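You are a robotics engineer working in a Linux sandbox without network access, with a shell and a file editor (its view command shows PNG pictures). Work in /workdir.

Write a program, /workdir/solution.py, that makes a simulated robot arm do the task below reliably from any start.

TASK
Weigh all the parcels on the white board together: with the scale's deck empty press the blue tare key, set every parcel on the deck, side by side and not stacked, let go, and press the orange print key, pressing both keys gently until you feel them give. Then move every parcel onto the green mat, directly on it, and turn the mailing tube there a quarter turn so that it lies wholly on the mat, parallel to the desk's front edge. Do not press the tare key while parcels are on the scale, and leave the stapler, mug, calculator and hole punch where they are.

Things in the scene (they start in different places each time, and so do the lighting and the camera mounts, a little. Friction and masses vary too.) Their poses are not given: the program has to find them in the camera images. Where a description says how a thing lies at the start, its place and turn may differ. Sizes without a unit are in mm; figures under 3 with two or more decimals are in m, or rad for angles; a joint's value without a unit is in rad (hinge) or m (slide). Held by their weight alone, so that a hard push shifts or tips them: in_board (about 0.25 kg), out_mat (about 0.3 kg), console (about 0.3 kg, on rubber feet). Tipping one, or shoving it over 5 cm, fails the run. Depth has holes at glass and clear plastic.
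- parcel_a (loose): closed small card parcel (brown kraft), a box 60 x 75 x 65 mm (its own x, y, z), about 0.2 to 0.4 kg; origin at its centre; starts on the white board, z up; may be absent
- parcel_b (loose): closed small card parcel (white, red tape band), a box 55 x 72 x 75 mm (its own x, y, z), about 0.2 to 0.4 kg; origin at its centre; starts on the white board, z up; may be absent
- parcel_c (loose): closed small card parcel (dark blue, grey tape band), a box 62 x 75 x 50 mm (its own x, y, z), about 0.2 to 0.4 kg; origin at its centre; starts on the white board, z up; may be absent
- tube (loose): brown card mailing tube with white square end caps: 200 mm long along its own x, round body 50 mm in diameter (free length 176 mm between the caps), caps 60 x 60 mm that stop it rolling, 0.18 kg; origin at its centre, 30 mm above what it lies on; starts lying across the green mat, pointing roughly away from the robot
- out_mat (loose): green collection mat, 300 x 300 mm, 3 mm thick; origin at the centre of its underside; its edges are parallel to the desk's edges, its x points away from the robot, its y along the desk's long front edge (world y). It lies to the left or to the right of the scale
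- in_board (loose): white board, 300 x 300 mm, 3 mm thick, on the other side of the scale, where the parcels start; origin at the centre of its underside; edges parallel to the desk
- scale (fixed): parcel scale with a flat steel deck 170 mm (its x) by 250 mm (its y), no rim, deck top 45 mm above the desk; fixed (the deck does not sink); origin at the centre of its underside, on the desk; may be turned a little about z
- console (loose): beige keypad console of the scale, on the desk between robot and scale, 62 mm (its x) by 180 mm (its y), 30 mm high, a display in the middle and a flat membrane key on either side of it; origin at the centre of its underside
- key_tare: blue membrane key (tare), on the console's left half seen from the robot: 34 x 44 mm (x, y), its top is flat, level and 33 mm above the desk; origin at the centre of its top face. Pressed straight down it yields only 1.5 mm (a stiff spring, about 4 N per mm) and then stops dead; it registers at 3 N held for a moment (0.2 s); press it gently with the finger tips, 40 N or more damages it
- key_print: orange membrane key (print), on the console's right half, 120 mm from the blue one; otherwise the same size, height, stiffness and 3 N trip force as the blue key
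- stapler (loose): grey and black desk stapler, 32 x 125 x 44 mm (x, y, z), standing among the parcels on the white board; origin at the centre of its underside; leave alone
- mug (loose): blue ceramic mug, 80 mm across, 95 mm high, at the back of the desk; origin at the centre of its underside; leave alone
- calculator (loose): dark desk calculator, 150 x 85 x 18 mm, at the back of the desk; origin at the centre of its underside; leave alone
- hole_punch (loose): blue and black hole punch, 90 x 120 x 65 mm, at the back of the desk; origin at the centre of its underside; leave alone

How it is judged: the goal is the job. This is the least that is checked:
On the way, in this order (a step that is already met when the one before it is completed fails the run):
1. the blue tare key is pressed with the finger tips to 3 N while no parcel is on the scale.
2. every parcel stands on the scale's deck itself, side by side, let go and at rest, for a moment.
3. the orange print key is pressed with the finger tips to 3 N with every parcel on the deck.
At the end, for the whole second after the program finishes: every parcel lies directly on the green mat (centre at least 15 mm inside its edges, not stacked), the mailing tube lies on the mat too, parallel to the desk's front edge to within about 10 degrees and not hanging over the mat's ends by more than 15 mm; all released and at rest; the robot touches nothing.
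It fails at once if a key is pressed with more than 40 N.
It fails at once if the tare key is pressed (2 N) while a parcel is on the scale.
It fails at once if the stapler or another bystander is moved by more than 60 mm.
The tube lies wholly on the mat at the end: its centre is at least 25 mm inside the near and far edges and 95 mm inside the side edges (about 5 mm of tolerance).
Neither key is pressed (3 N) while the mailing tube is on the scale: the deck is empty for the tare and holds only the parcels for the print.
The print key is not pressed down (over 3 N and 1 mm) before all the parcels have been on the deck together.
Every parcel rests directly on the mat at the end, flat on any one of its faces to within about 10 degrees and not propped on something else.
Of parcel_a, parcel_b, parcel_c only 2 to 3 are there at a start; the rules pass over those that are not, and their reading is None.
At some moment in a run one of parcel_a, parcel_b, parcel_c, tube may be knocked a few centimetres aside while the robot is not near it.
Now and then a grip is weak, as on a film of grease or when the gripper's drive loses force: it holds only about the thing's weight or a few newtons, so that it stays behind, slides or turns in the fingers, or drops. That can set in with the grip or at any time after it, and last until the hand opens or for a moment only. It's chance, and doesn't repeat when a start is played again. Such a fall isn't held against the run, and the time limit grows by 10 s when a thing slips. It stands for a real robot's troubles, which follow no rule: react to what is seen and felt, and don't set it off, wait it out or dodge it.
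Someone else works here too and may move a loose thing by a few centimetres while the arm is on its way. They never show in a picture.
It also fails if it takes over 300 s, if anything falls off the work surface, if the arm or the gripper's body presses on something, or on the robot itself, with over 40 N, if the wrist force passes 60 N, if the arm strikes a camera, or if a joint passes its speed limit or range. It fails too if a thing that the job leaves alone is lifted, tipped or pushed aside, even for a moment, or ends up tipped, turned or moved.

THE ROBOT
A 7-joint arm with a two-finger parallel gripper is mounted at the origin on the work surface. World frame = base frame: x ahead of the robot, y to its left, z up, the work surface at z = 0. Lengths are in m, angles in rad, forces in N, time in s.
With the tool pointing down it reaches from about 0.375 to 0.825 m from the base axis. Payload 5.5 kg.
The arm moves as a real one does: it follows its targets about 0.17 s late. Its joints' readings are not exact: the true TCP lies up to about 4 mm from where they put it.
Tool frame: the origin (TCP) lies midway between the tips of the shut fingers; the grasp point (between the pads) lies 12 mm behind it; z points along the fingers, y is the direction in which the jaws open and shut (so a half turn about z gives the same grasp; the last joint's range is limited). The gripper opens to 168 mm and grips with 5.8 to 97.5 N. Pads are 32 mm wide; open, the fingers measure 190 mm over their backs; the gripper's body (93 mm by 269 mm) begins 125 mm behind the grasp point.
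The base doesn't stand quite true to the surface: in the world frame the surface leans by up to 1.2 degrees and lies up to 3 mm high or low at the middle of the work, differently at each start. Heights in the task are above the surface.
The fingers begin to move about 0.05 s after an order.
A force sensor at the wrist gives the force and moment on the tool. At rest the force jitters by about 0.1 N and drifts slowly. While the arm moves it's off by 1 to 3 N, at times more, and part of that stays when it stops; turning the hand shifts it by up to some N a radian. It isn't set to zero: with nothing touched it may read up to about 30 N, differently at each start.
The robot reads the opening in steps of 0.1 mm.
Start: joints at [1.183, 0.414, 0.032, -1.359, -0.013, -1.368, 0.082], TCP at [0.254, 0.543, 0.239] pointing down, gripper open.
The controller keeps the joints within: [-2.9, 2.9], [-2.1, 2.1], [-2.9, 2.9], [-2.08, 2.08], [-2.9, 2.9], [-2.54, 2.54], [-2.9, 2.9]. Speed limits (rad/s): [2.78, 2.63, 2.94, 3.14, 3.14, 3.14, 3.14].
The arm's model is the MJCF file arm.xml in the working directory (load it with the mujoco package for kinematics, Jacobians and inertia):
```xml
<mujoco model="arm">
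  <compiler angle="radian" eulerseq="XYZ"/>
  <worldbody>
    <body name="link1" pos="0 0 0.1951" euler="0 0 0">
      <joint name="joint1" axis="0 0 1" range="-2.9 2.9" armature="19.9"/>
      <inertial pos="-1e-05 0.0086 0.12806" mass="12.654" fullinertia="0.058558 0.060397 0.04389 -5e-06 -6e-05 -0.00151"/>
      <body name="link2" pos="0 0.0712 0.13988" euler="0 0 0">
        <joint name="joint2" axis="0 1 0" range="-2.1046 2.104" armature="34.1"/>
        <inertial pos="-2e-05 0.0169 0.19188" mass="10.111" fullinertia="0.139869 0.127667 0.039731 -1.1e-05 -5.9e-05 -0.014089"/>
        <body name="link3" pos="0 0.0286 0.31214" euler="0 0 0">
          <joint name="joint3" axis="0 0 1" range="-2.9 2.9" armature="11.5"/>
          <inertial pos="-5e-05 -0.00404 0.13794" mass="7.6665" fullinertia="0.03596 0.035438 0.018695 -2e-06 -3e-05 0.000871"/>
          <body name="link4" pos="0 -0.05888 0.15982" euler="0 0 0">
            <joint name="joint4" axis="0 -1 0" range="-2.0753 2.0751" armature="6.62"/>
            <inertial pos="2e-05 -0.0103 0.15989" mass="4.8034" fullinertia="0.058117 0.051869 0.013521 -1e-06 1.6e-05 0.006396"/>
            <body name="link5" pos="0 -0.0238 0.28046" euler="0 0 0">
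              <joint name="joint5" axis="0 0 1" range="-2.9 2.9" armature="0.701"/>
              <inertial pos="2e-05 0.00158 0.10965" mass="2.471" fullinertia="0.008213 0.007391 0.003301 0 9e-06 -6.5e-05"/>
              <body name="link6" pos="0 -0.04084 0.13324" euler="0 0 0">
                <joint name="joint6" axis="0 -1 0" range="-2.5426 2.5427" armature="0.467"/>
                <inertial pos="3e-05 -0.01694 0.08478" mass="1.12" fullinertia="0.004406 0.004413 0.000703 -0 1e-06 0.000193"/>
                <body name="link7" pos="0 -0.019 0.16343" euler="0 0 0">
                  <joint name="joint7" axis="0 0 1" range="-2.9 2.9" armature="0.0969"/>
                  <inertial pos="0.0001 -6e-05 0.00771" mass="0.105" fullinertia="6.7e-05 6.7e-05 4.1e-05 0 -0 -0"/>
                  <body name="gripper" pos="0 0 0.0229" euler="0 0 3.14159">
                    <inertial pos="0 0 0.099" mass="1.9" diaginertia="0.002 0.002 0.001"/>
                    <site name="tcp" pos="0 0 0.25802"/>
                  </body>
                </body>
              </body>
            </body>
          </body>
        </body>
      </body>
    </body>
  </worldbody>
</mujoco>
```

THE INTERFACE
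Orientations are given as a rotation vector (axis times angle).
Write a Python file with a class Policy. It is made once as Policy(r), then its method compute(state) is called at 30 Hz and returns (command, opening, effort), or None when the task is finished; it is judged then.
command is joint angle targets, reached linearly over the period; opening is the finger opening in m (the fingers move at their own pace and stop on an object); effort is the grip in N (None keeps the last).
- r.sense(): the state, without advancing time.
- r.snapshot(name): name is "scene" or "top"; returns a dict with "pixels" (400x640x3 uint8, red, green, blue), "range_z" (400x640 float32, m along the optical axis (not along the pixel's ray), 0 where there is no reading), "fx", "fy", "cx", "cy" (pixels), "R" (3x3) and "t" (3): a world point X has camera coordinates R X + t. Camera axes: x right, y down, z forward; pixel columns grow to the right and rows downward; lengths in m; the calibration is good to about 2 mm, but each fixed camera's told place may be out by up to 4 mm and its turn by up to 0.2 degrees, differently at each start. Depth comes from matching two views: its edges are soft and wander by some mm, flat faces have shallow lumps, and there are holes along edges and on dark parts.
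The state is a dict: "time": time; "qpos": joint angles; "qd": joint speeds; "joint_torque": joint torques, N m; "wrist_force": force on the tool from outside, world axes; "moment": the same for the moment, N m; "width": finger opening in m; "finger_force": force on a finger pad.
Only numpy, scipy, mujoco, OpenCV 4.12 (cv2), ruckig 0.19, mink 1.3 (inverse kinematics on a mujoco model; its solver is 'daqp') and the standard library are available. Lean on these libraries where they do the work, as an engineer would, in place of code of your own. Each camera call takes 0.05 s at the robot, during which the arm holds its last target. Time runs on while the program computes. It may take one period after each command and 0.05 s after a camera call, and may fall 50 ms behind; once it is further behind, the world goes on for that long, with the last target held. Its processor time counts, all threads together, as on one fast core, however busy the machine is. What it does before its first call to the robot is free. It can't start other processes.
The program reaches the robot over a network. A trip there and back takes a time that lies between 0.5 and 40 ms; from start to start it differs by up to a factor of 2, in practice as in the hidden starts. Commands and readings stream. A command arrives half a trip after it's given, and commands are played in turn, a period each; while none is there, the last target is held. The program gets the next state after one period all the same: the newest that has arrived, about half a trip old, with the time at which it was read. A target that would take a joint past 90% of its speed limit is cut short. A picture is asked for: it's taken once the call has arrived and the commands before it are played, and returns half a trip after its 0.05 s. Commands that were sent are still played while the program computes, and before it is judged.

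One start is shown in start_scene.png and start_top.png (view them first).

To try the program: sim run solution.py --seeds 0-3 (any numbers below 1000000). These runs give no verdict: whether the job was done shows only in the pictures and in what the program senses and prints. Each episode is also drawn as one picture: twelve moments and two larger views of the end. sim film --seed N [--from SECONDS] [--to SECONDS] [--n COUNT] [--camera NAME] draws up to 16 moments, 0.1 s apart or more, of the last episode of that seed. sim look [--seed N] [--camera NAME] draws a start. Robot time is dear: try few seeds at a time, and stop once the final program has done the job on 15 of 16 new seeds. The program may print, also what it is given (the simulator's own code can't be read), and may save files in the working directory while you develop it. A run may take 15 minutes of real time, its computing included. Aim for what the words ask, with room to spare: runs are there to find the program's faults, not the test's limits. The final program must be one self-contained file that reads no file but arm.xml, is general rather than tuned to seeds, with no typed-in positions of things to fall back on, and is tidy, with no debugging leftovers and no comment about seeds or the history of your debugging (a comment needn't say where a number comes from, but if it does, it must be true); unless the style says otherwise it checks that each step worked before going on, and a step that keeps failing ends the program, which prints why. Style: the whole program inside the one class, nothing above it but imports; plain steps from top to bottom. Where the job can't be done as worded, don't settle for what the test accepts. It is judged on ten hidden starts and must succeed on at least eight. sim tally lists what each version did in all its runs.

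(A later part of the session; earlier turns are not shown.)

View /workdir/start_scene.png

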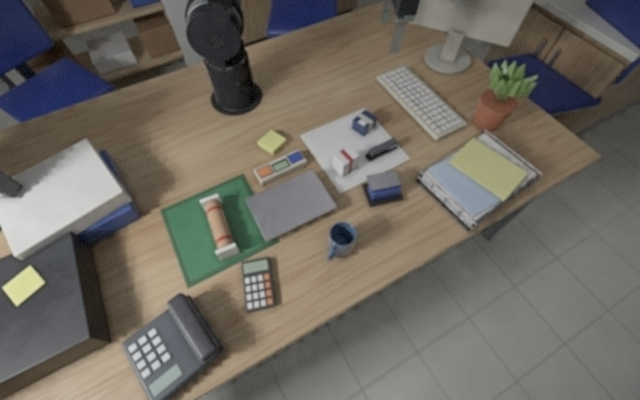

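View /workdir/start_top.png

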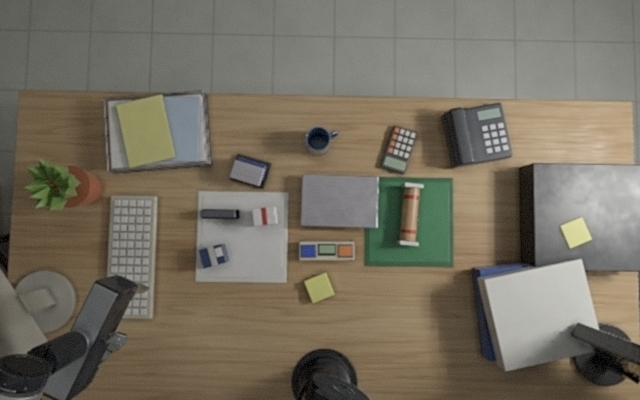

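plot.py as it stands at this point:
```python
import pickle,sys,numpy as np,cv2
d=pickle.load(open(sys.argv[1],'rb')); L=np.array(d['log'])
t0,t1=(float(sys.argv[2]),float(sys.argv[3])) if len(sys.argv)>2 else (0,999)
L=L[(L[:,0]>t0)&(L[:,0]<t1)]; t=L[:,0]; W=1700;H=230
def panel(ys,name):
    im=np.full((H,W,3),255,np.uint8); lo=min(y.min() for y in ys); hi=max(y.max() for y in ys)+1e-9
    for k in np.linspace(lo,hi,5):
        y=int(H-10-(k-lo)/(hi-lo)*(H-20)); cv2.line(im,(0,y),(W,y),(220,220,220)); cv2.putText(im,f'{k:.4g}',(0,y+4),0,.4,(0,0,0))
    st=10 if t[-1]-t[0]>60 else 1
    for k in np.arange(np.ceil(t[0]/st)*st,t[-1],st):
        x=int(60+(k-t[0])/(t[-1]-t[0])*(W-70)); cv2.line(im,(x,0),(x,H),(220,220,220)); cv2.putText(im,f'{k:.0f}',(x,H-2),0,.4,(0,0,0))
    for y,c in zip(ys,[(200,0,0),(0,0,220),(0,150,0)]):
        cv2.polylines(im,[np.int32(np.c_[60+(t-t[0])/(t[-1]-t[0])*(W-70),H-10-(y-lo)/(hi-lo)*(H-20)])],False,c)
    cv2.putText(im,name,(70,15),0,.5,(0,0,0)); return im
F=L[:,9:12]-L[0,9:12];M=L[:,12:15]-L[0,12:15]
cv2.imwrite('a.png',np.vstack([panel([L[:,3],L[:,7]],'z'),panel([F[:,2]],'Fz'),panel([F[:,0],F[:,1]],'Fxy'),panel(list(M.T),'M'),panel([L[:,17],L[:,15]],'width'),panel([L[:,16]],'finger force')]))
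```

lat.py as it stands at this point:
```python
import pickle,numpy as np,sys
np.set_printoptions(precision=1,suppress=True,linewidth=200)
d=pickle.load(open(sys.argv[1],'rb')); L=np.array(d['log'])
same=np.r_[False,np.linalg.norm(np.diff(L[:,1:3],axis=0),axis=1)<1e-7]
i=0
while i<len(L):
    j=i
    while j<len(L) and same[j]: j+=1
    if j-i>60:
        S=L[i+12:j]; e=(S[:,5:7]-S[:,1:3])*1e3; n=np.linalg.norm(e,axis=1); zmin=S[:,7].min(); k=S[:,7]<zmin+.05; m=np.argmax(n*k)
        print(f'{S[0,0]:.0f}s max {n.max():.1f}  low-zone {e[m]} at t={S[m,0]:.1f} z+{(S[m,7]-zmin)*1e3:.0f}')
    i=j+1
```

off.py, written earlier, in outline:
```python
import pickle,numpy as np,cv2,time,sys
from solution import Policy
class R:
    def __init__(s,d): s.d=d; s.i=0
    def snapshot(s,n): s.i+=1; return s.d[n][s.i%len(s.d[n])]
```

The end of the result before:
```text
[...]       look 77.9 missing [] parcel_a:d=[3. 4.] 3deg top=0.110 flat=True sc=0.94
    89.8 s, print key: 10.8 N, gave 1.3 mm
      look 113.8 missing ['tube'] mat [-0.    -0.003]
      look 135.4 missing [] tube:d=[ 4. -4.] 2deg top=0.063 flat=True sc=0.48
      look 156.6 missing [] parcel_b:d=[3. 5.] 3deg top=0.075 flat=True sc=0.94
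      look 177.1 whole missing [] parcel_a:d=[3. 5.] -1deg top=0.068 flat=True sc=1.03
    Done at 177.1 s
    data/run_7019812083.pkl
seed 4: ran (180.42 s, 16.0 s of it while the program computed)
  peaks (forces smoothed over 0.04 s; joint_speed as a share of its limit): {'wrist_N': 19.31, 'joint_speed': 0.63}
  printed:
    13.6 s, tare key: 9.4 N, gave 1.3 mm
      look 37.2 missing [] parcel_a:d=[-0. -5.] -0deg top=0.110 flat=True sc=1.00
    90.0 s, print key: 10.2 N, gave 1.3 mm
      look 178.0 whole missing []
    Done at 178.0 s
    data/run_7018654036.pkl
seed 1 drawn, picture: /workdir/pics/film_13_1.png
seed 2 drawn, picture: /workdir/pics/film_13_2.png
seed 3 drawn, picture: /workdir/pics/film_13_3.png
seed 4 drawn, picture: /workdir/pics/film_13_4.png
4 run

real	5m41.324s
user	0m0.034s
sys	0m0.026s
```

```bash
cd /workdir; cat > ends.py <<'E'
import sys,cv2,numpy as np
ims=[]
for f in sys.argv[1:]:
    im=cv2.imread(f)[675:,:600][130:370,100:520]; im=cv2.resize(im,None,fx=1.8,fy=1.8,interpolation=cv2.INTER_CUBIC); cv2.putText(im,f,(5,20),0,.6,(255,255,255),2); ims.append(im)
while len(ims)%2: ims.append(ims[0]*0)
cv2.imwrite('ends.png',np.vstack([np.hstack(ims[i:i+2]) for i in range(0,len(ims),2)]))
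E
python ends.py pics/film_13_*.png; python plot.py data/run_7025568624.pkl 110 126; python - <<'E'
import pickle,numpy as np
np.set_printoptions(precision=2,suppress=True,linewidth=200)
for f,a,b in (('7018152678',119.0,123),('7019812083',72,76)):
    d=pickle.load(open(f'data/run_{f}.pkl','rb')); L=np.array(d['log']); print()
    for r in L[(L[:,0]>a)&(L[:,0]<b)][::4]: print(f'{r[0]:.3f} cmd {r[3]*1e3:.2f} z {r[7]*1e3:.2f} F {r[11]-L[0,11]:.1f} w {r[15]*1e3:.1f} ff {r[16]:.1f}')
    for t,g,s,r in d['ev'][::2]: print(round(t),g.xy,round(g.z,4),g.opening,g.offset,s.xy,round(s.yaw,2),len(r[0]),r[1])
E
python lat.py data/run_7018654036.pkl
```

View /workdir/ends.png

View /workdir/a.png

```text

119.025 cmd 84.00 z 84.84 F -4.5 w 55.4 ff 11.9
119.158 cmd 84.00 z 84.59 F -4.0 w 55.4 ff 11.9
119.292 cmd 84.00 z 84.42 F -3.8 w 54.9 ff 12.0
119.425 cmd 83.99 z 84.32 F -4.2 w 54.9 ff 12.0
119.558 cmd 83.25 z 84.19 F -4.1 w 54.9 ff 12.0
119.692 cmd 82.18 z 83.80 F -4.0 w 54.9 ff 12.0
119.825 cmd 81.12 z 82.77 F -3.8 w 54.9 ff 12.0
119.958 cmd 80.05 z 81.69 F -4.0 w 54.9 ff 12.0
120.092 cmd 78.98 z 80.64 F -3.9 w 54.9 ff 12.0
120.225 cmd 77.92 z 79.61 F -4.0 w 54.9 ff 12.0
120.358 cmd 76.85 z 78.56 F -4.1 w 54.9 ff 12.0
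120.492 cmd 75.78 z 77.49 F -4.2 w 54.9 ff 12.0
120.625 cmd 75.01 z 76.43 F -4.3 w 54.9 ff 12.0
120.758 cmd 74.93 z 75.46 F -4.4 w 54.9 ff 12.0
120.892 cmd 73.05 z 75.04 F -3.9 w 54.9 ff 12.0
121.025 cmd 68.68 z 74.27 F -3.9 w 54.9 ff 12.0
121.158 cmd 64.01 z 71.19 F -3.8 w 54.9 ff 12.0
121.292 cmd 59.35 z 66.50 F -4.1 w 54.9 ff 12.0
121.425 cmd 54.68 z 61.78 F -3.9 w 54.9 ff 12.0
121.558 cmd 50.01 z 57.25 F -4.1 w 54.9 ff 12.0
121.692 cmd 45.35 z 52.66 F -4.1 w 54.9 ff 12.0
121.825 cmd 40.68 z 48.02 F -4.2 w 54.9 ff 12.0
121.958 cmd 36.15 z 43.36 F -4.3 w 54.9 ff 12.0
122.092 cmd 33.69 z 38.75 F -4.7 w 54.9 ff 12.0
122.225 cmd 36.84 z 36.11 F 24.3 w 54.9 ff 12.0
122.358 cmd 36.84 z 35.88 F 0.7 w 68.5 ff 0.0
122.492 cmd 36.94 z 35.87 F 0.4 w 78.3 ff 0.0
122.625 cmd 39.51 z 35.87 F 0.2 w 78.9 ff 0.0
122.758 cmd 49.00 z 35.94 F -0.4 w 78.9 ff 0.0
122.892 cmd 67.23 z 40.20 F -1.7 w 78.9 ff 0.0
16 [0.58 0.44] 0.017 0.11 [0. 0.] [ 0.63 -0.01] 0.0 1 0.10299899968504905
35 [0.43 0.44] 0.0285 0.10300000000000001 [0. 0.] [0.63 0.11] 0.0 1 0.13164905029535293
68 [ 0.49 -0.27] 0.021 0.108 [0. 0.] [ 0.44 -0.31] -0.0 1 0.068
88 [ 0.63 -0.01] 0.059 0.11 [0. 0.] [ 0.58 -0.36] -0.0 1 0.10299899968504905
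107 [0.63 0.11] 0.0705 0.10300000000000001 [0. 0.] [ 0.58 -0.25] -0.0 1 0.12799899968504905

72.008 cmd 116.10 z 122.47 F -5.4 w 59.8 ff 30.0
72.142 cmd 116.00 z 117.75 F -4.8 w 59.8 ff 30.0
72.275 cmd 116.00 z 116.79 F -3.7 w 59.9 ff 12.0
72.408 cmd 116.00 z 116.65 F -0.9 w 59.9 ff 12.0
72.542 cmd 116.00 z 116.36 F -3.4 w 59.9 ff 12.0
72.675 cmd 115.76 z 116.19 F -3.9 w 59.9 ff 12.0
72.808 cmd 114.72 z 116.02 F -3.7 w 59.9 ff 12.0
72.942 cmd 113.65 z 115.35 F -3.6 w 59.9 ff 12.0
73.075 cmd 112.58 z 114.27 F -3.7 w 59.9 ff 12.0
73.208 cmd 111.52 z 113.18 F -3.9 w 59.9 ff 12.0
73.342 cmd 110.45 z 112.14 F -3.6 w 59.9 ff 12.0
73.475 cmd 109.38 z 111.10 F -4.1 w 59.9 ff 12.0
73.608 cmd 108.32 z 110.04 F -3.7 w 59.9 ff 12.0
73.742 cmd 107.27 z 108.97 F -3.7 w 59.9 ff 12.0
73.875 cmd 107.00 z 107.91 F -4.0 w 59.9 ff 12.0
74.008 cmd 106.41 z 107.19 F -4.1 w 59.9 ff 12.0
74.142 cmd 103.00 z 106.85 F -3.5 w 59.9 ff 12.0
74.275 cmd 98.35 z 105.02 F -3.3 w 59.9 ff 12.0
74.408 cmd 93.68 z 100.92 F -3.9 w 59.9 ff 12.0
74.542 cmd 89.01 z 96.14 F -4.2 w 59.9 ff 12.0
74.675 cmd 84.35 z 91.55 F -4.2 w 59.9 ff 12.0
74.808 cmd 79.68 z 87.00 F -3.6 w 59.9 ff 12.0
74.942 cmd 75.02 z 82.37 F -4.2 w 59.9 ff 12.0
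75.075 cmd 71.32 z 77.72 F -4.0 w 59.9 ff 12.0
75.208 cmd 70.50 z 73.42 F -3.7 w 59.9 ff 12.0
75.342 cmd 72.70 z 72.11 F 21.1 w 59.9 ff 12.0
75.475 cmd 72.70 z 71.97 F -0.2 w 78.7 ff 0.0
75.608 cmd 73.03 z 71.97 F -0.1 w 83.6 ff 0.0
75.742 cmd 76.93 z 71.98 F -0.1 w 83.9 ff 0.0
75.875 cmd 88.60 z 72.22 F -0.9 w 83.9 ff 0.0
15 [ 0.54 -0.19] 0.017 0.11 [0. 0.] [0.62 0.14] -0.01 1 0.10299899968504905
35 [ 0.4 -0.2] 0.027 0.10300000000000001 [0. 0.] [0.55 0.06] -0.01 1 0.175
57 [ 0.41 -0.35] 0.0235 0.108 [0. 0.] [ 0.62 -0.01] -3.15 2 0.19
94 [0.47 0.45] 0.021 0.108 [0. 0.] [0.44 0.36] -0.0 1 0.0810642680451274
114 [0.63 0.15] 0.059 0.123 [0. 0.] [0.58 0.45] -0.0 1 0.175
135 [0.56 0.07] 0.069 0.10300000000000001 [0. 0.] [0.58 0.36] -0.0 1 0.19
157 [ 0.63 -0.01] 0.0655 0.108 [0. 0.] [0.58 0.26] -0.0 1 0.11799899968504907
6s max 2.7  low-zone [-2.5 -1. ] at t=12.1 z+4
18s max 4.3  low-zone [-3.5 -2.5] at t=24.1 z+6
29s max 3.2  low-zone [-3.2 -0.3] at t=34.3 z+6
40s max 3.6  low-zone [-2.9 -2.2] at t=45.6 z+5
51s max 3.3  low-zone [-3.3 -0.6] at t=56.6 z+4
62s max 4.1  low-zone [-3.  -2.8] at t=67.4 z+5
73s max 3.2  low-zone [-3.  -0.9] at t=78.2 z+6
83s max 2.8  low-zone [-2.8  0. ] at t=88.5 z+4
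96s max 3.7  low-zone [-3.4  1.3] at t=101.8 z+3
106s max 4.1  low-zone [-3.5  2.1] at t=110.5 z+7
115s max 3.4  low-zone [-3.4 -0.4] at t=121.0 z+5
126s max 3.6  low-zone [-3.4  1.4] at t=131.8 z+6
137s max 3.4  low-zone [-3.4 -0.6] at t=142.9 z+3
147s max 3.8  low-zone [-3.6  1.2] at t=153.0 z+6
159s max 3.1  low-zone [-3.  -0.8] at t=164.7 z+5
169s max 3.9  low-zone [-3.8  0.6] at t=173.9 z+7
```

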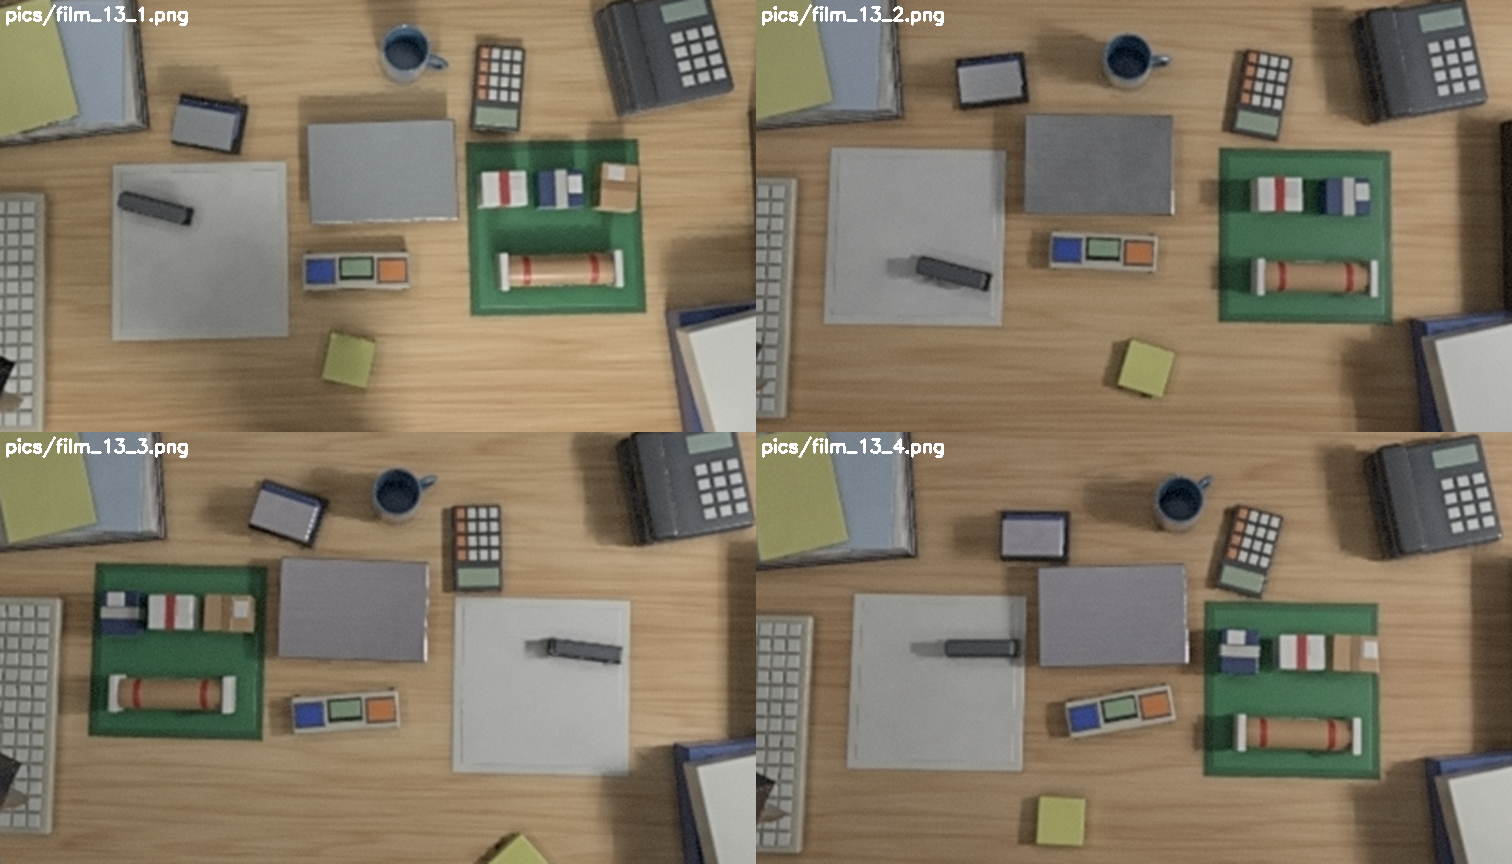

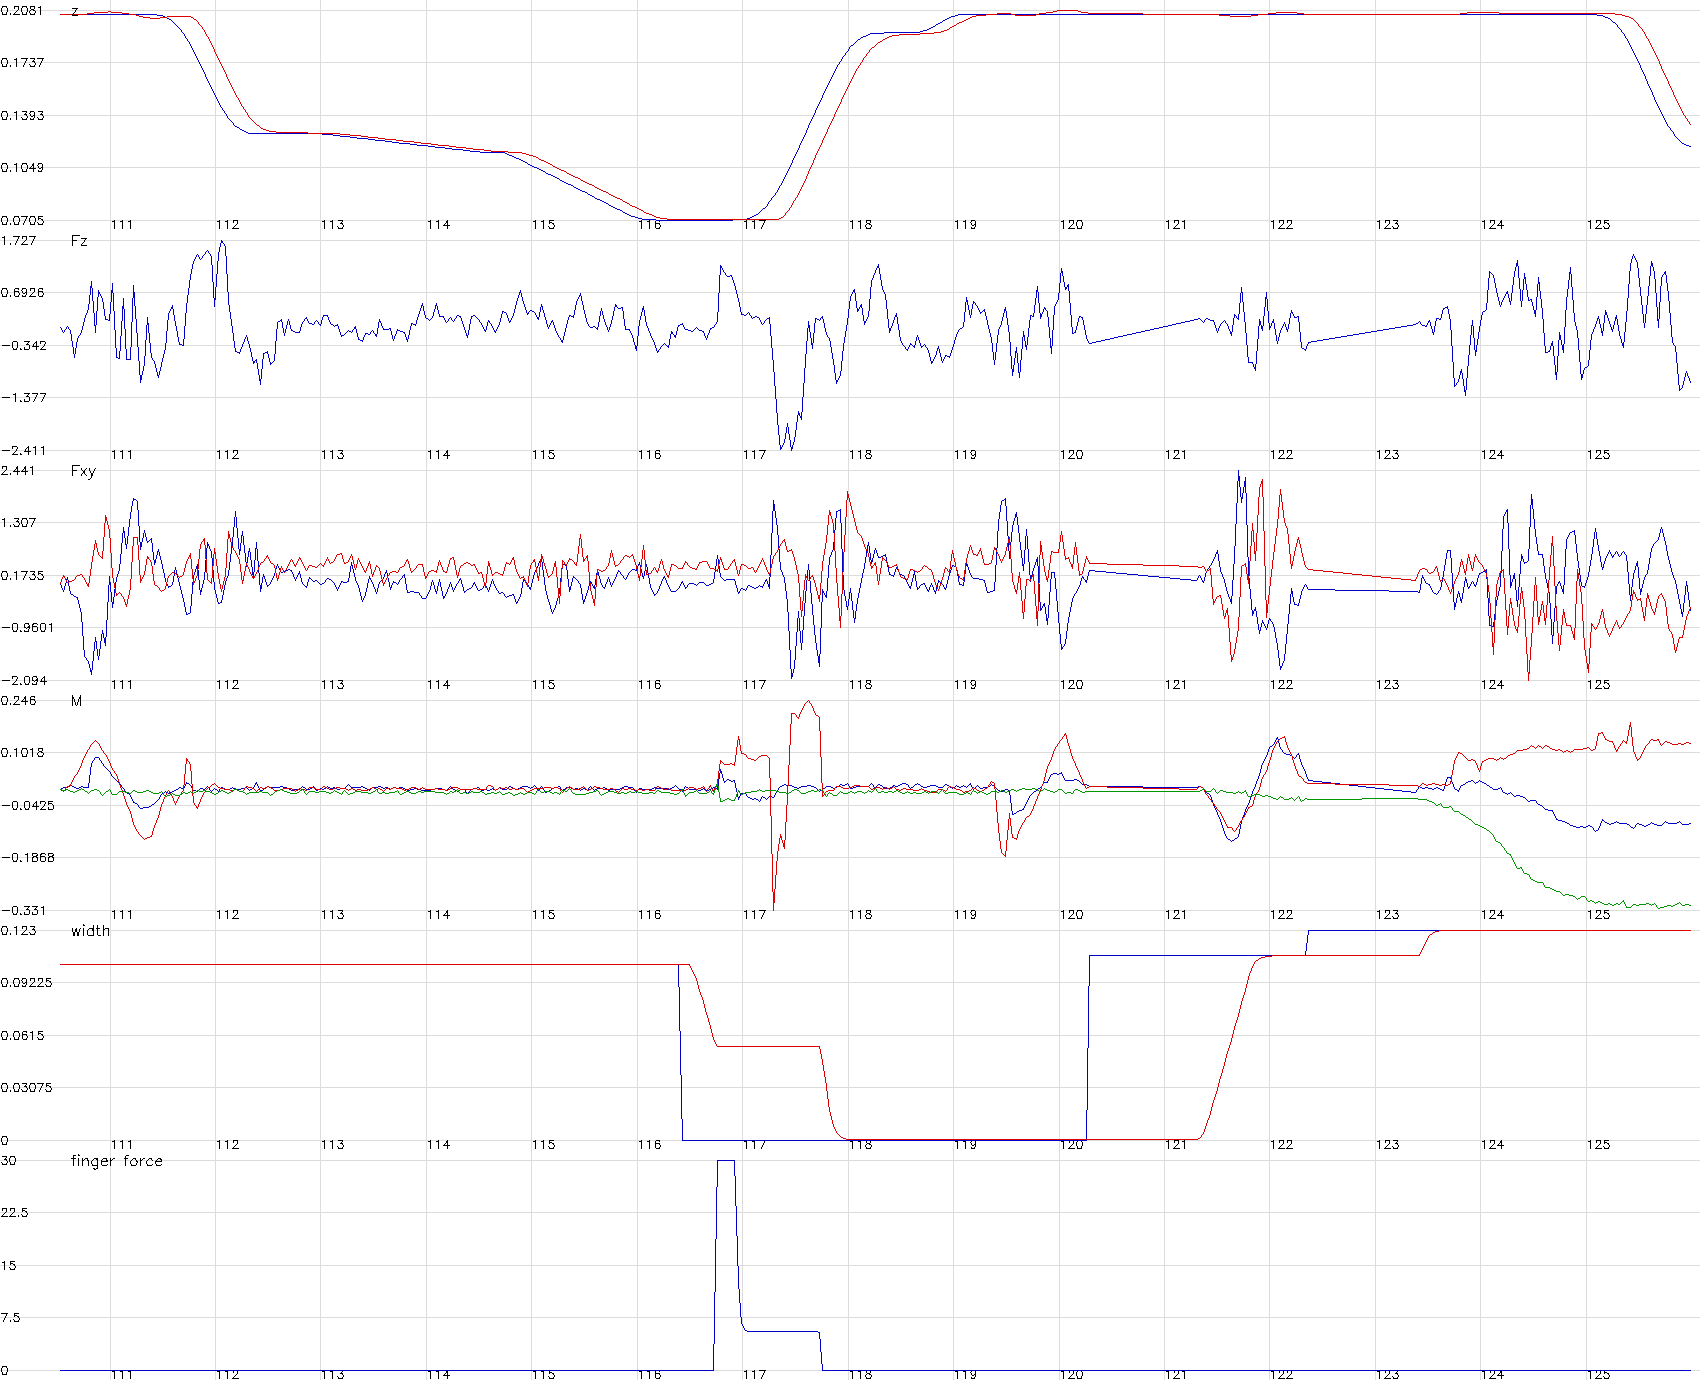

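```bash
cd /workdir; python - <<'E'
import pickle,numpy as np
np.set_printoptions(precision=3,suppress=True,linewidth=200)
for f,a,b in (('7018152678',118.6,119.35),('7019812083',72.1,72.7)):
    d=pickle.load(open(f'data/run_{f}.pkl','rb')); L=np.array(d['log']); print()
    for r in L[(L[:,0]>a)&(L[:,0]<b)]: print(f'{r[0]:.3f} z {r[7]*1e3:.2f} F {r[11]-L[0,11]:.1f} w {r[15]*1e3:.1f} ff {r[16]:.1f}')
    t={'7018152678':6.3,'7019812083':2.7}[f]; print('at move',L[np.argmin(abs(L[:,0]-t)),5:8],d['looks'][1]['keys'])
for f in ('7025568624','7018152678','7019812083','7018654036'):
    d=pickle.load(open(f'data/run_{f}.pkl','rb')); L=np.array(d['log']); print(f)
    cl=np.where((L[1:,17]==0)&(L[:-1,17]>0)&(L[1:,3]<.1))[0]
    for i in cl:
        j=i+np.argmax(np.diff(L[i:,0])>.3)   # look after the lift
        dF=L[j+1:j+3,9:12].mean(0)-L[i-1:i+2,9:12].mean(0); dM=L[j+1:j+3,12:15].mean(0)-L[i-1:i+2,12:15].mean(0); y=L[i,4]
        dM0=L[j,12:15]-L[i,12:15]
        print(f'  {L[i,0]:.0f} dFz {dF[2]:.2f} lever {1000*(dM[:2]@[np.cos(y),np.sin(y)])/dF[2]:.1f}', dM,dM0)
E
cat > prof.py <<'E'
from off import *
import cProfile,pstats
d=pickle.load(open('data/s0.pkl','rb')); p=Policy(R(d)); p.state=d['st']; p.survey()
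def f():
    p.look(); g=p.plan_grasp('parcel_a'); s=p.plan_spot('parcel_a',g,p.deck); p.plan_route('parcel_a',g,s)
cProfile.run('f()','pr'); pstats.Stats('pr').sort_stats('cumtime').print_stats(22)
E
OMP_NUM_THREADS=1 OPENBLAS_NUM_THREADS=1 python prof.py | cut -c1-150
```

```text

118.625 z 106.88 F -4.0 w 55.1 ff 29.7
118.658 z 103.57 F -4.5 w 55.1 ff 29.7
118.692 z 100.40 F -4.0 w 55.1 ff 29.7
118.725 z 97.45 F -4.5 w 55.1 ff 29.7
118.758 z 94.76 F -5.0 w 55.1 ff 29.7
118.792 z 92.38 F -4.7 w 55.1 ff 29.7
118.825 z 90.33 F -4.7 w 55.1 ff 29.7
118.858 z 88.64 F -4.3 w 55.1 ff 29.7
118.892 z 87.29 F -4.3 w 55.1 ff 29.7
118.925 z 86.28 F -4.3 w 55.1 ff 29.7
118.958 z 85.57 F -4.0 w 55.1 ff 29.7
118.992 z 85.11 F -4.2 w 55.4 ff 11.8
119.025 z 84.84 F -4.5 w 55.4 ff 11.9
119.058 z 84.70 F -4.3 w 55.4 ff 11.9
119.092 z 84.65 F -4.3 w 55.4 ff 11.9
119.125 z 84.62 F -4.1 w 55.4 ff 11.9
119.158 z 84.59 F -4.0 w 55.4 ff 11.9
119.192 z 84.56 F -4.1 w 55.4 ff 11.9
119.225 z 84.57 F -0.3 w 54.9 ff 12.1
119.258 z 84.45 F -4.8 w 54.9 ff 12.0
119.292 z 84.42 F -3.8 w 54.9 ff 12.0
119.325 z 84.39 F -3.3 w 54.9 ff 12.0
at move [0.473 0.113 0.182] {'tare': array([0.487, 0.104]), 'print': array([ 0.483, -0.017])}

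72.108 z 118.45 F -4.9 w 59.8 ff 30.0
72.142 z 117.75 F -4.8 w 59.8 ff 30.0
72.175 z 117.29 F -4.9 w 59.9 ff 12.0
72.208 z 117.01 F -4.2 w 59.9 ff 12.0
72.242 z 116.86 F -4.0 w 59.9 ff 12.0
72.275 z 116.79 F -3.7 w 59.9 ff 12.0
72.308 z 116.74 F -3.8 w 59.9 ff 12.0
72.342 z 116.70 F -4.0 w 59.9 ff 12.0
72.375 z 116.65 F -3.4 w 59.9 ff 12.0
72.408 z 116.65 F -0.9 w 59.9 ff 12.0
72.442 z 116.57 F -5.1 w 59.9 ff 12.0
72.475 z 116.48 F -4.8 w 59.9 ff 12.0
72.508 z 116.43 F -3.7 w 59.9 ff 12.0
72.542 z 116.36 F -3.4 w 59.9 ff 12.0
72.575 z 116.30 F -3.9 w 59.9 ff 12.0
72.608 z 116.25 F -3.9 w 59.9 ff 12.0
72.642 z 116.22 F -3.7 w 59.9 ff 12.0
72.675 z 116.19 F -3.9 w 59.9 ff 12.0
at move [0.365 0.261 0.218] {'tare': array([0.414, 0.129]), 'print': array([0.425, 0.008])}
7025568624
  21 dFz -2.43 lever -6.1 [ 0.015  0.003 -0.003] [0.01  0.009 0.002]
  41 dFz -2.62 lever -1.1 [ 0.007  0.009 -0.005] [-0.004  0.01   0.002]
  63 dFz -3.67 lever -9.3 [ 0.033 -0.009 -0.002] [ 0.036 -0.007  0.003]
  97 dFz -2.04 lever 2.8 [ 0.003  0.005 -0.007] [-0.001  0.006  0.   ]
  116 dFz 0.20 lever -20.0 [0.004 0.006 0.003] [0.005 0.012 0.005]
  130 dFz -2.24 lever 9.3 [-0.002  0.021  0.002] [0.006 0.024 0.008]
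  152 dFz -3.77 lever -4.1 [0.015 0.009 0.004] [0.021 0.008 0.004]
  173 dFz -2.68 lever 0.8 [-0.002  0.005 -0.002] [0.003 0.006 0.002]
7018152678
  23 dFz -3.35 lever -10.0 [0.033 0.006 0.003] [0.02  0.014 0.001]
  42 dFz -4.26 lever -2.9 [ 0.009  0.011 -0.004] [-0.002  0.012 -0.002]
  75 dFz -1.81 lever -4.7 [ 0.005 -0.008  0.001] [ 0.005 -0.007 -0.004]
  94 dFz -3.37 lever -0.3 [0.001 0.008 0.002] [0.004 0.009 0.006]
  114 dFz -4.07 lever -2.1 [ 0.008  0.011 -0.004] [ 0.003  0.021 -0.007]
7019812083
  22 dFz -3.44 lever 2.2 [-0.007  0.004  0.007] [-0.007  0.013  0.002]
  42 dFz -2.85 lever 10.5 [-0.028  0.014 -0.007] [-0.005  0.     0.001]
  65 dFz -4.06 lever -4.6 [-0.018 -0.006  0.006] [-0.004  0.011  0.005]
  101 dFz -1.96 lever -0.4 [ 0.007  0.001 -0.007] [ 0.002  0.008 -0.014]
  121 dFz -3.36 lever -0.5 [ 0.002 -0.002  0.   ] [ 0.006 -0.007 -0.002]
  143 dFz -2.52 lever 0.8 [-0.002 -0.    -0.   ] [-0.003  0.005 -0.014]
  164 dFz -4.12 lever 3.4 [-0.015  0.015  0.008] [0.001 0.019 0.007]
7018654036
  23 dFz -4.03 lever -1.9 [0.009 0.005 0.002] [ 0.006  0.008 -0.001]
  45 dFz -2.80 lever -1.7 [ 0.004  0.011 -0.004] [-0.004  0.005  0.002]
  66 dFz -2.94 lever -2.6 [ 0.008  0.004 -0.005] [ 0.006  0.007 -0.002]
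  101 dFz -1.97 lever 1.2 [ 0.008  0.004 -0.002] [ 0.003 -0.003 -0.002]
  120 dFz -3.83 lever 1.8 [-0.007  0.01  -0.009] [-0.013  0.018 -0.004]
  142 dFz -2.71 lever 4.3 [-0.012  0.003  0.006] [-0.01  -0.003  0.014]
  164 dFz -2.90 lever 1.6 [0.004 0.005 0.003] [-0.006  0.007  0.002]
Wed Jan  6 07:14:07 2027    pr

         160644 function calls (160552 primitive calls) in 1.562 seconds

   Ordered by: cumulative time
   List reduced from 302 to 22 due to restriction <22>

   ncalls  tottime  percall  cumtime  percall filename:lineno(function)
        1    0.000    0.000    1.562    1.562 {built-in method builtins.exec}
        1    0.000    0.000    1.561    1.561 <string>:1(<module>)
        1    0.000    0.000    1.561    1.561 /workdir/prof.py:4(f)
        1    0.003    0.003    1.319    1.319 /workdir/solution.py:524(look)
       22    0.034    0.002    0.867    0.039 /workdir/solution.py:716(find_rectangle)
      344    0.648    0.002    0.648    0.002 {filter2D}
        1    0.000    0.000    0.504    0.504 /workdir/solution.py:658(find_parcels)
        3    0.031    0.010    0.494    0.165 /workdir/solution.py:671(find_parcel)
        1    0.005    0.005    0.411    0.411 /workdir/solution.py:650(find_tube)
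        2    0.107    0.054    0.216    0.108 /workdir/solution.py:559(capture)
      540    0.160    0.000    0.168    0.000 /workdir/solution.py:771(beyond)
        1    0.013    0.013    0.155    0.155 /workdir/solution.py:344(plan_route)
       55    0.000    0.000    0.129    0.002 /workdir/solution.py:776(outside)
     1436    0.020    0.000    0.127    0.000 /workdir/solution.py:766(spread)
       33    0.005    0.000    0.126    0.004 /workdir/solution.py:779(covers)
        1    0.050    0.050    0.072    0.072 /workdir/solution.py:594(top_view)
     1806    0.062    0.000    0.062    0.000 {method 'reduce' of 'numpy.ufunc' objects}
```

```bash
cd /workdir; cat solution.py > exp.py; cat >> exp.py <<'E'

_B=Policy
class Policy(_B):
    def job(self):
        self.survey()
        name=self.parcel_names[0]; th=self.things[name]; g=self.plan_grasp(name); self.opening=g.opening
        yield from self.move(g.xy,self.TRAVEL_HEIGHT,g.yaw)
        for grip,speed in ((10,.012),(14,.012),(14,.03),(18,.012),(18,.02)):
            self.grip=grip
            yield from self.move(z=g.z+.008,speed=.2); yield from self.wait(.2)
            yield from self.set_fingers(0)
            yield from self.move(z=self.pose[2]+.012,speed=.1)
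            yield from self.zero_force()
            F=[];Z=[]
            for c in self.descend(g.z-.006,speed):
                yield c; F.append(self.push()); Z.append(self.measured_height())
            for c in self.set_fingers(g.opening):
                yield c; F.append(self.push()); Z.append(self.measured_height())
            i=int(np.argmax(np.array(F)>3)); print(name,grip,speed,'z',round(Z[i]-g.z-.008,4),np.round(F[i-1:i+7]),np.round(1000*(np.array(Z[i-1:i+7])-Z[i]),1))
E
time sim run exp.py --seeds 2-3
```

```text
seed 2: ran (25.4 s, 0.86 s of it while the program computed)
  peaks (forces smoothed over 0.04 s; joint_speed as a share of its limit): {'wrist_N': 33.56, 'joint_speed': 0.41}
  printed:
    parcel_c 10 0.012 z 0.0117 [3. 4. 4. 3. 3. 5. 5. 5.] [-0.   0.  -0.  -0.  -0.  -0.  -0.2 -0.6]
    parcel_c 14 0.012 z -0.0001 [ 1. 20. 29. 29. 30.  2.  3.  4.] [ 0.2  0.  -0.  -0.  -0.  -0.3 -0.3 -0.3]
    parcel_c 14 0.03 z 0.012 [] []
    parcel_c 18 0.012 z -0.0001 [ 0. 21. 29. 30. 30.  2.  3.  4.] [ 0.2  0.  -0.  -0.  -0.  -0.3 -0.3 -0.3]
    parcel_c 18 0.02 z -0.0005 [ 0. 31. 38. 39. 38.  2.  3.  5.] [ 0.5  0.  -0.1 -0.1 -0.1 -0.5 -0.5 -0.4]
seed 3: ran (26.47 s, 0.71 s of it while the program computed)
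  peaks (forces smoothed over 0.04 s; joint_speed as a share of its limit): {'wrist_N': 33.31, 'joint_speed': 0.31}; upsets: ['console was moved 25 mm at 2.9 s']
  printed:
    parcel_a 10 0.012 z 0.0002 [ 0. 22. 22. 23. 23.  4.  3.  4.] [ 0.3  0.  -0.2 -0.4 -0.4 -0.5 -0.5 -0.5]
    parcel_a 14 0.012 z -0.0003 [ 0.  5. 30. 29. 29. 29.  4.  4.] [ 0.4  0.  -0.2 -0.3 -0.4 -0.4 -0.5 -0.5]
    parcel_a 14 0.03 z -0.0011 [-1. 28. 27. 27. 28.  5.  3.  5.] [ 1.1  0.  -0.8 -1.4 -1.7 -1.8 -1.8 -1.8]
    parcel_a 18 0.012 z 0.0119 [2. 4. 4. 3. 4. 4. 4. 4.] [ 0.1  0.  -0.2 -0.6 -1.1 -1.6 -2.2 -2.8]
    parcel_a 18 0.02 z -0.0003 [ 0. 41. 39. 38. 37.  4.  3.  5.] [ 0.4  0.  -0.3 -0.5 -0.6 -0.7 -0.8 -0.8]
seed 2 drawn, picture: /workdir/pics/film_15_2.png
seed 3 drawn, picture: /workdir/pics/film_15_3.png
2 run

real	0m59.777s
user	0m0.056s
sys	0m0.012s
```

```bash
cd /workdir; cat solution.py > exp.py; cat >> exp.py <<'E'

_B=Policy
class Policy(_B):
    def job(self):
        self.survey()
        name=self.parcel_names[0]; th=self.things[name]; g=self.plan_grasp(name); self.opening=g.opening
        yield from self.move(g.xy,self.TRAVEL_HEIGHT,g.yaw)
        for grip in (14,30,18,14,30,18,14,30):
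            self.grip=grip
            yield from self.move(z=g.z,speed=.2); yield from self.zero_force()
            yield from self.set_fingers(0)
            F=[];W=[];G=[]
            for gen in (self.move(z=self.pose[2]+.02,speed=.1),self.wait(1.5)):
                for c in gen:
                    yield c; F.append(self.push()); G.append(self.state['finger_force']); W.append(self.state['width'])
            yield from self.zero_force()
            t=yield from self.descend(g.z-.004,.012)
            z=self.pose[2]
            yield from self.set_fingers(g.opening)
            print(name,grip,t,'dz %.1f'%(1000*(z-g.z)),'ff',round(min(G),1),round(max(G),1),'w',round(min(W)*1e3,1),round(max(W)*1e3,1),''.join(str(int(np.clip(round(-f),0,9))) for f in F))
E
time sim run exp.py --seeds 2-3
python - <<'E'
import pickle,numpy as np
for f in ('7215928642','7025568624','7018152678','7019812083','7018654036'):
    d=pickle.load(open(f'data/run_{f}.pkl','rb')); L=np.array(d['log'])
    rel=np.where((L[1:,17]>0)&(L[:-1,17]==0)&(L[:-1,15]>.04))[0]; cl=np.where((L[1:,17]==0)&(L[:-1,17]>0))[0]
    print(f,[round(1000*((L[i,7]-L[cl[cl<i][-1]+8,7]+.021)%.042-.021),1).item() for i in rel])
E
```

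```text
seed 2: ran (55.43 s, 0.72 s of it while the program computed)
  peaks (forces smoothed over 0.04 s; joint_speed as a share of its limit): {'wrist_N': 25.34, 'joint_speed': 0.41}
  printed:
    parcel_c 14 True dz -0.1 ff 13.9 14.0 w 62.0 62.0 00000000000445545433333333444444444444444444444444444444444444444444
    parcel_c 30 True dz -0.4 ff 29.9 29.9 w 61.9 61.9 11111000004344333333332333333333333333333333343343333333333333333333
    parcel_c 18 True dz -0.7 ff 17.9 18.0 w 62.0 62.0 11111002334454433333333443434443444344443334434344434333443343443343
    parcel_c 14 True dz 3.3 ff 14.0 14.0 w 61.9 62.0 03333344344432444444333333333444434434434444434443344343443333444344
    parcel_c 30 True dz 0.1 ff 30.0 30.0 w 61.9 61.9 00000000000345444334333333344444443444444444444444444444444444444443
    parcel_c 18 True dz -0.3 ff 18.0 18.0 w 61.9 61.9 00000000003445444333333333333343333333333333333333343333333333333333
    parcel_c 14 True dz -0.6 ff 14.0 14.0 w 61.9 61.9 00000000144443323332333333333343333333333333333333333333433333333333
    parcel_c 30 True dz -1.0 ff 30.0 30.0 w 61.9 61.9 00001433444444444333333333434443444434434344433443444434443444433334
seed 3: ran (57.88 s, 0.98 s of it while the program computed)
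  peaks (forces smoothed over 0.04 s; joint_speed as a share of its limit): {'wrist_N': 47.33, 'joint_speed': 0.32}; upsets: ['console was moved 25 mm at 3.2 s', 'tube knocked at 36.8 s']
  printed:
    parcel_a 14 True dz -0.1 ff 13.9 13.9 w 60.2 60.2 00000000004455544333333444444444444444444444444444444444444444444444
    parcel_a 30 True dz -0.6 ff 29.9 29.9 w 59.9 59.9 00034444444444444343433334444444444444444444444444444444444444444444
    parcel_a 18 True dz -0.6 ff 17.9 17.9 w 59.9 59.9 44444444445555544333344444444444444444444444444444444444444444444444
    parcel_a 14 True dz -0.6 ff 14.0 14.0 w 59.9 59.9 44444444544555554344444444444444444444444444444444444444444444444444
    parcel_a 30 True dz -0.2 ff 30.0 30.0 w 59.8 59.8 22222444454554444443333334444444444444444444444444444444444444444444
    parcel_a 18 True dz -0.7 ff 18.0 18.0 w 59.9 59.9 00013444444454554434433434444444444444444444444444444444444444444444
    parcel_a 14 True dz -0.3 ff 14.0 14.0 w 59.9 59.9 33333444444444433334333344444444444444444444444444444444444444444444
    parcel_a 30 True dz -0.9 ff 30.0 30.0 w 59.8 59.8 44444444444444444333443344444444444444444444444444444444444444444444
seed 2 drawn, picture: /workdir/pics/film_17_2.png
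seed 3 drawn, picture: /workdir/pics/film_17_3.png
2 run
7215928642 [0.9, 0.9, 0.8, 0.1, -0.3, 0.1, 0.3, 0.1]
7025568624 [0.8, 0.6, 3.7, -0.1, 1.1, 1.0, 4.3]
7018152678 [6.9, 0.4, 0.0, 0.8, 8.2]
7019812083 [0.1, 3.7, 7.1, -0.0, 0.3, 0.1, 0.2]
7018654036 [0.5, 0.0, 0.5, -0.3, -0.0, 0.1, -0.0]

real	1m26.874s
user	0m0.063s
sys	0m0.020s
```

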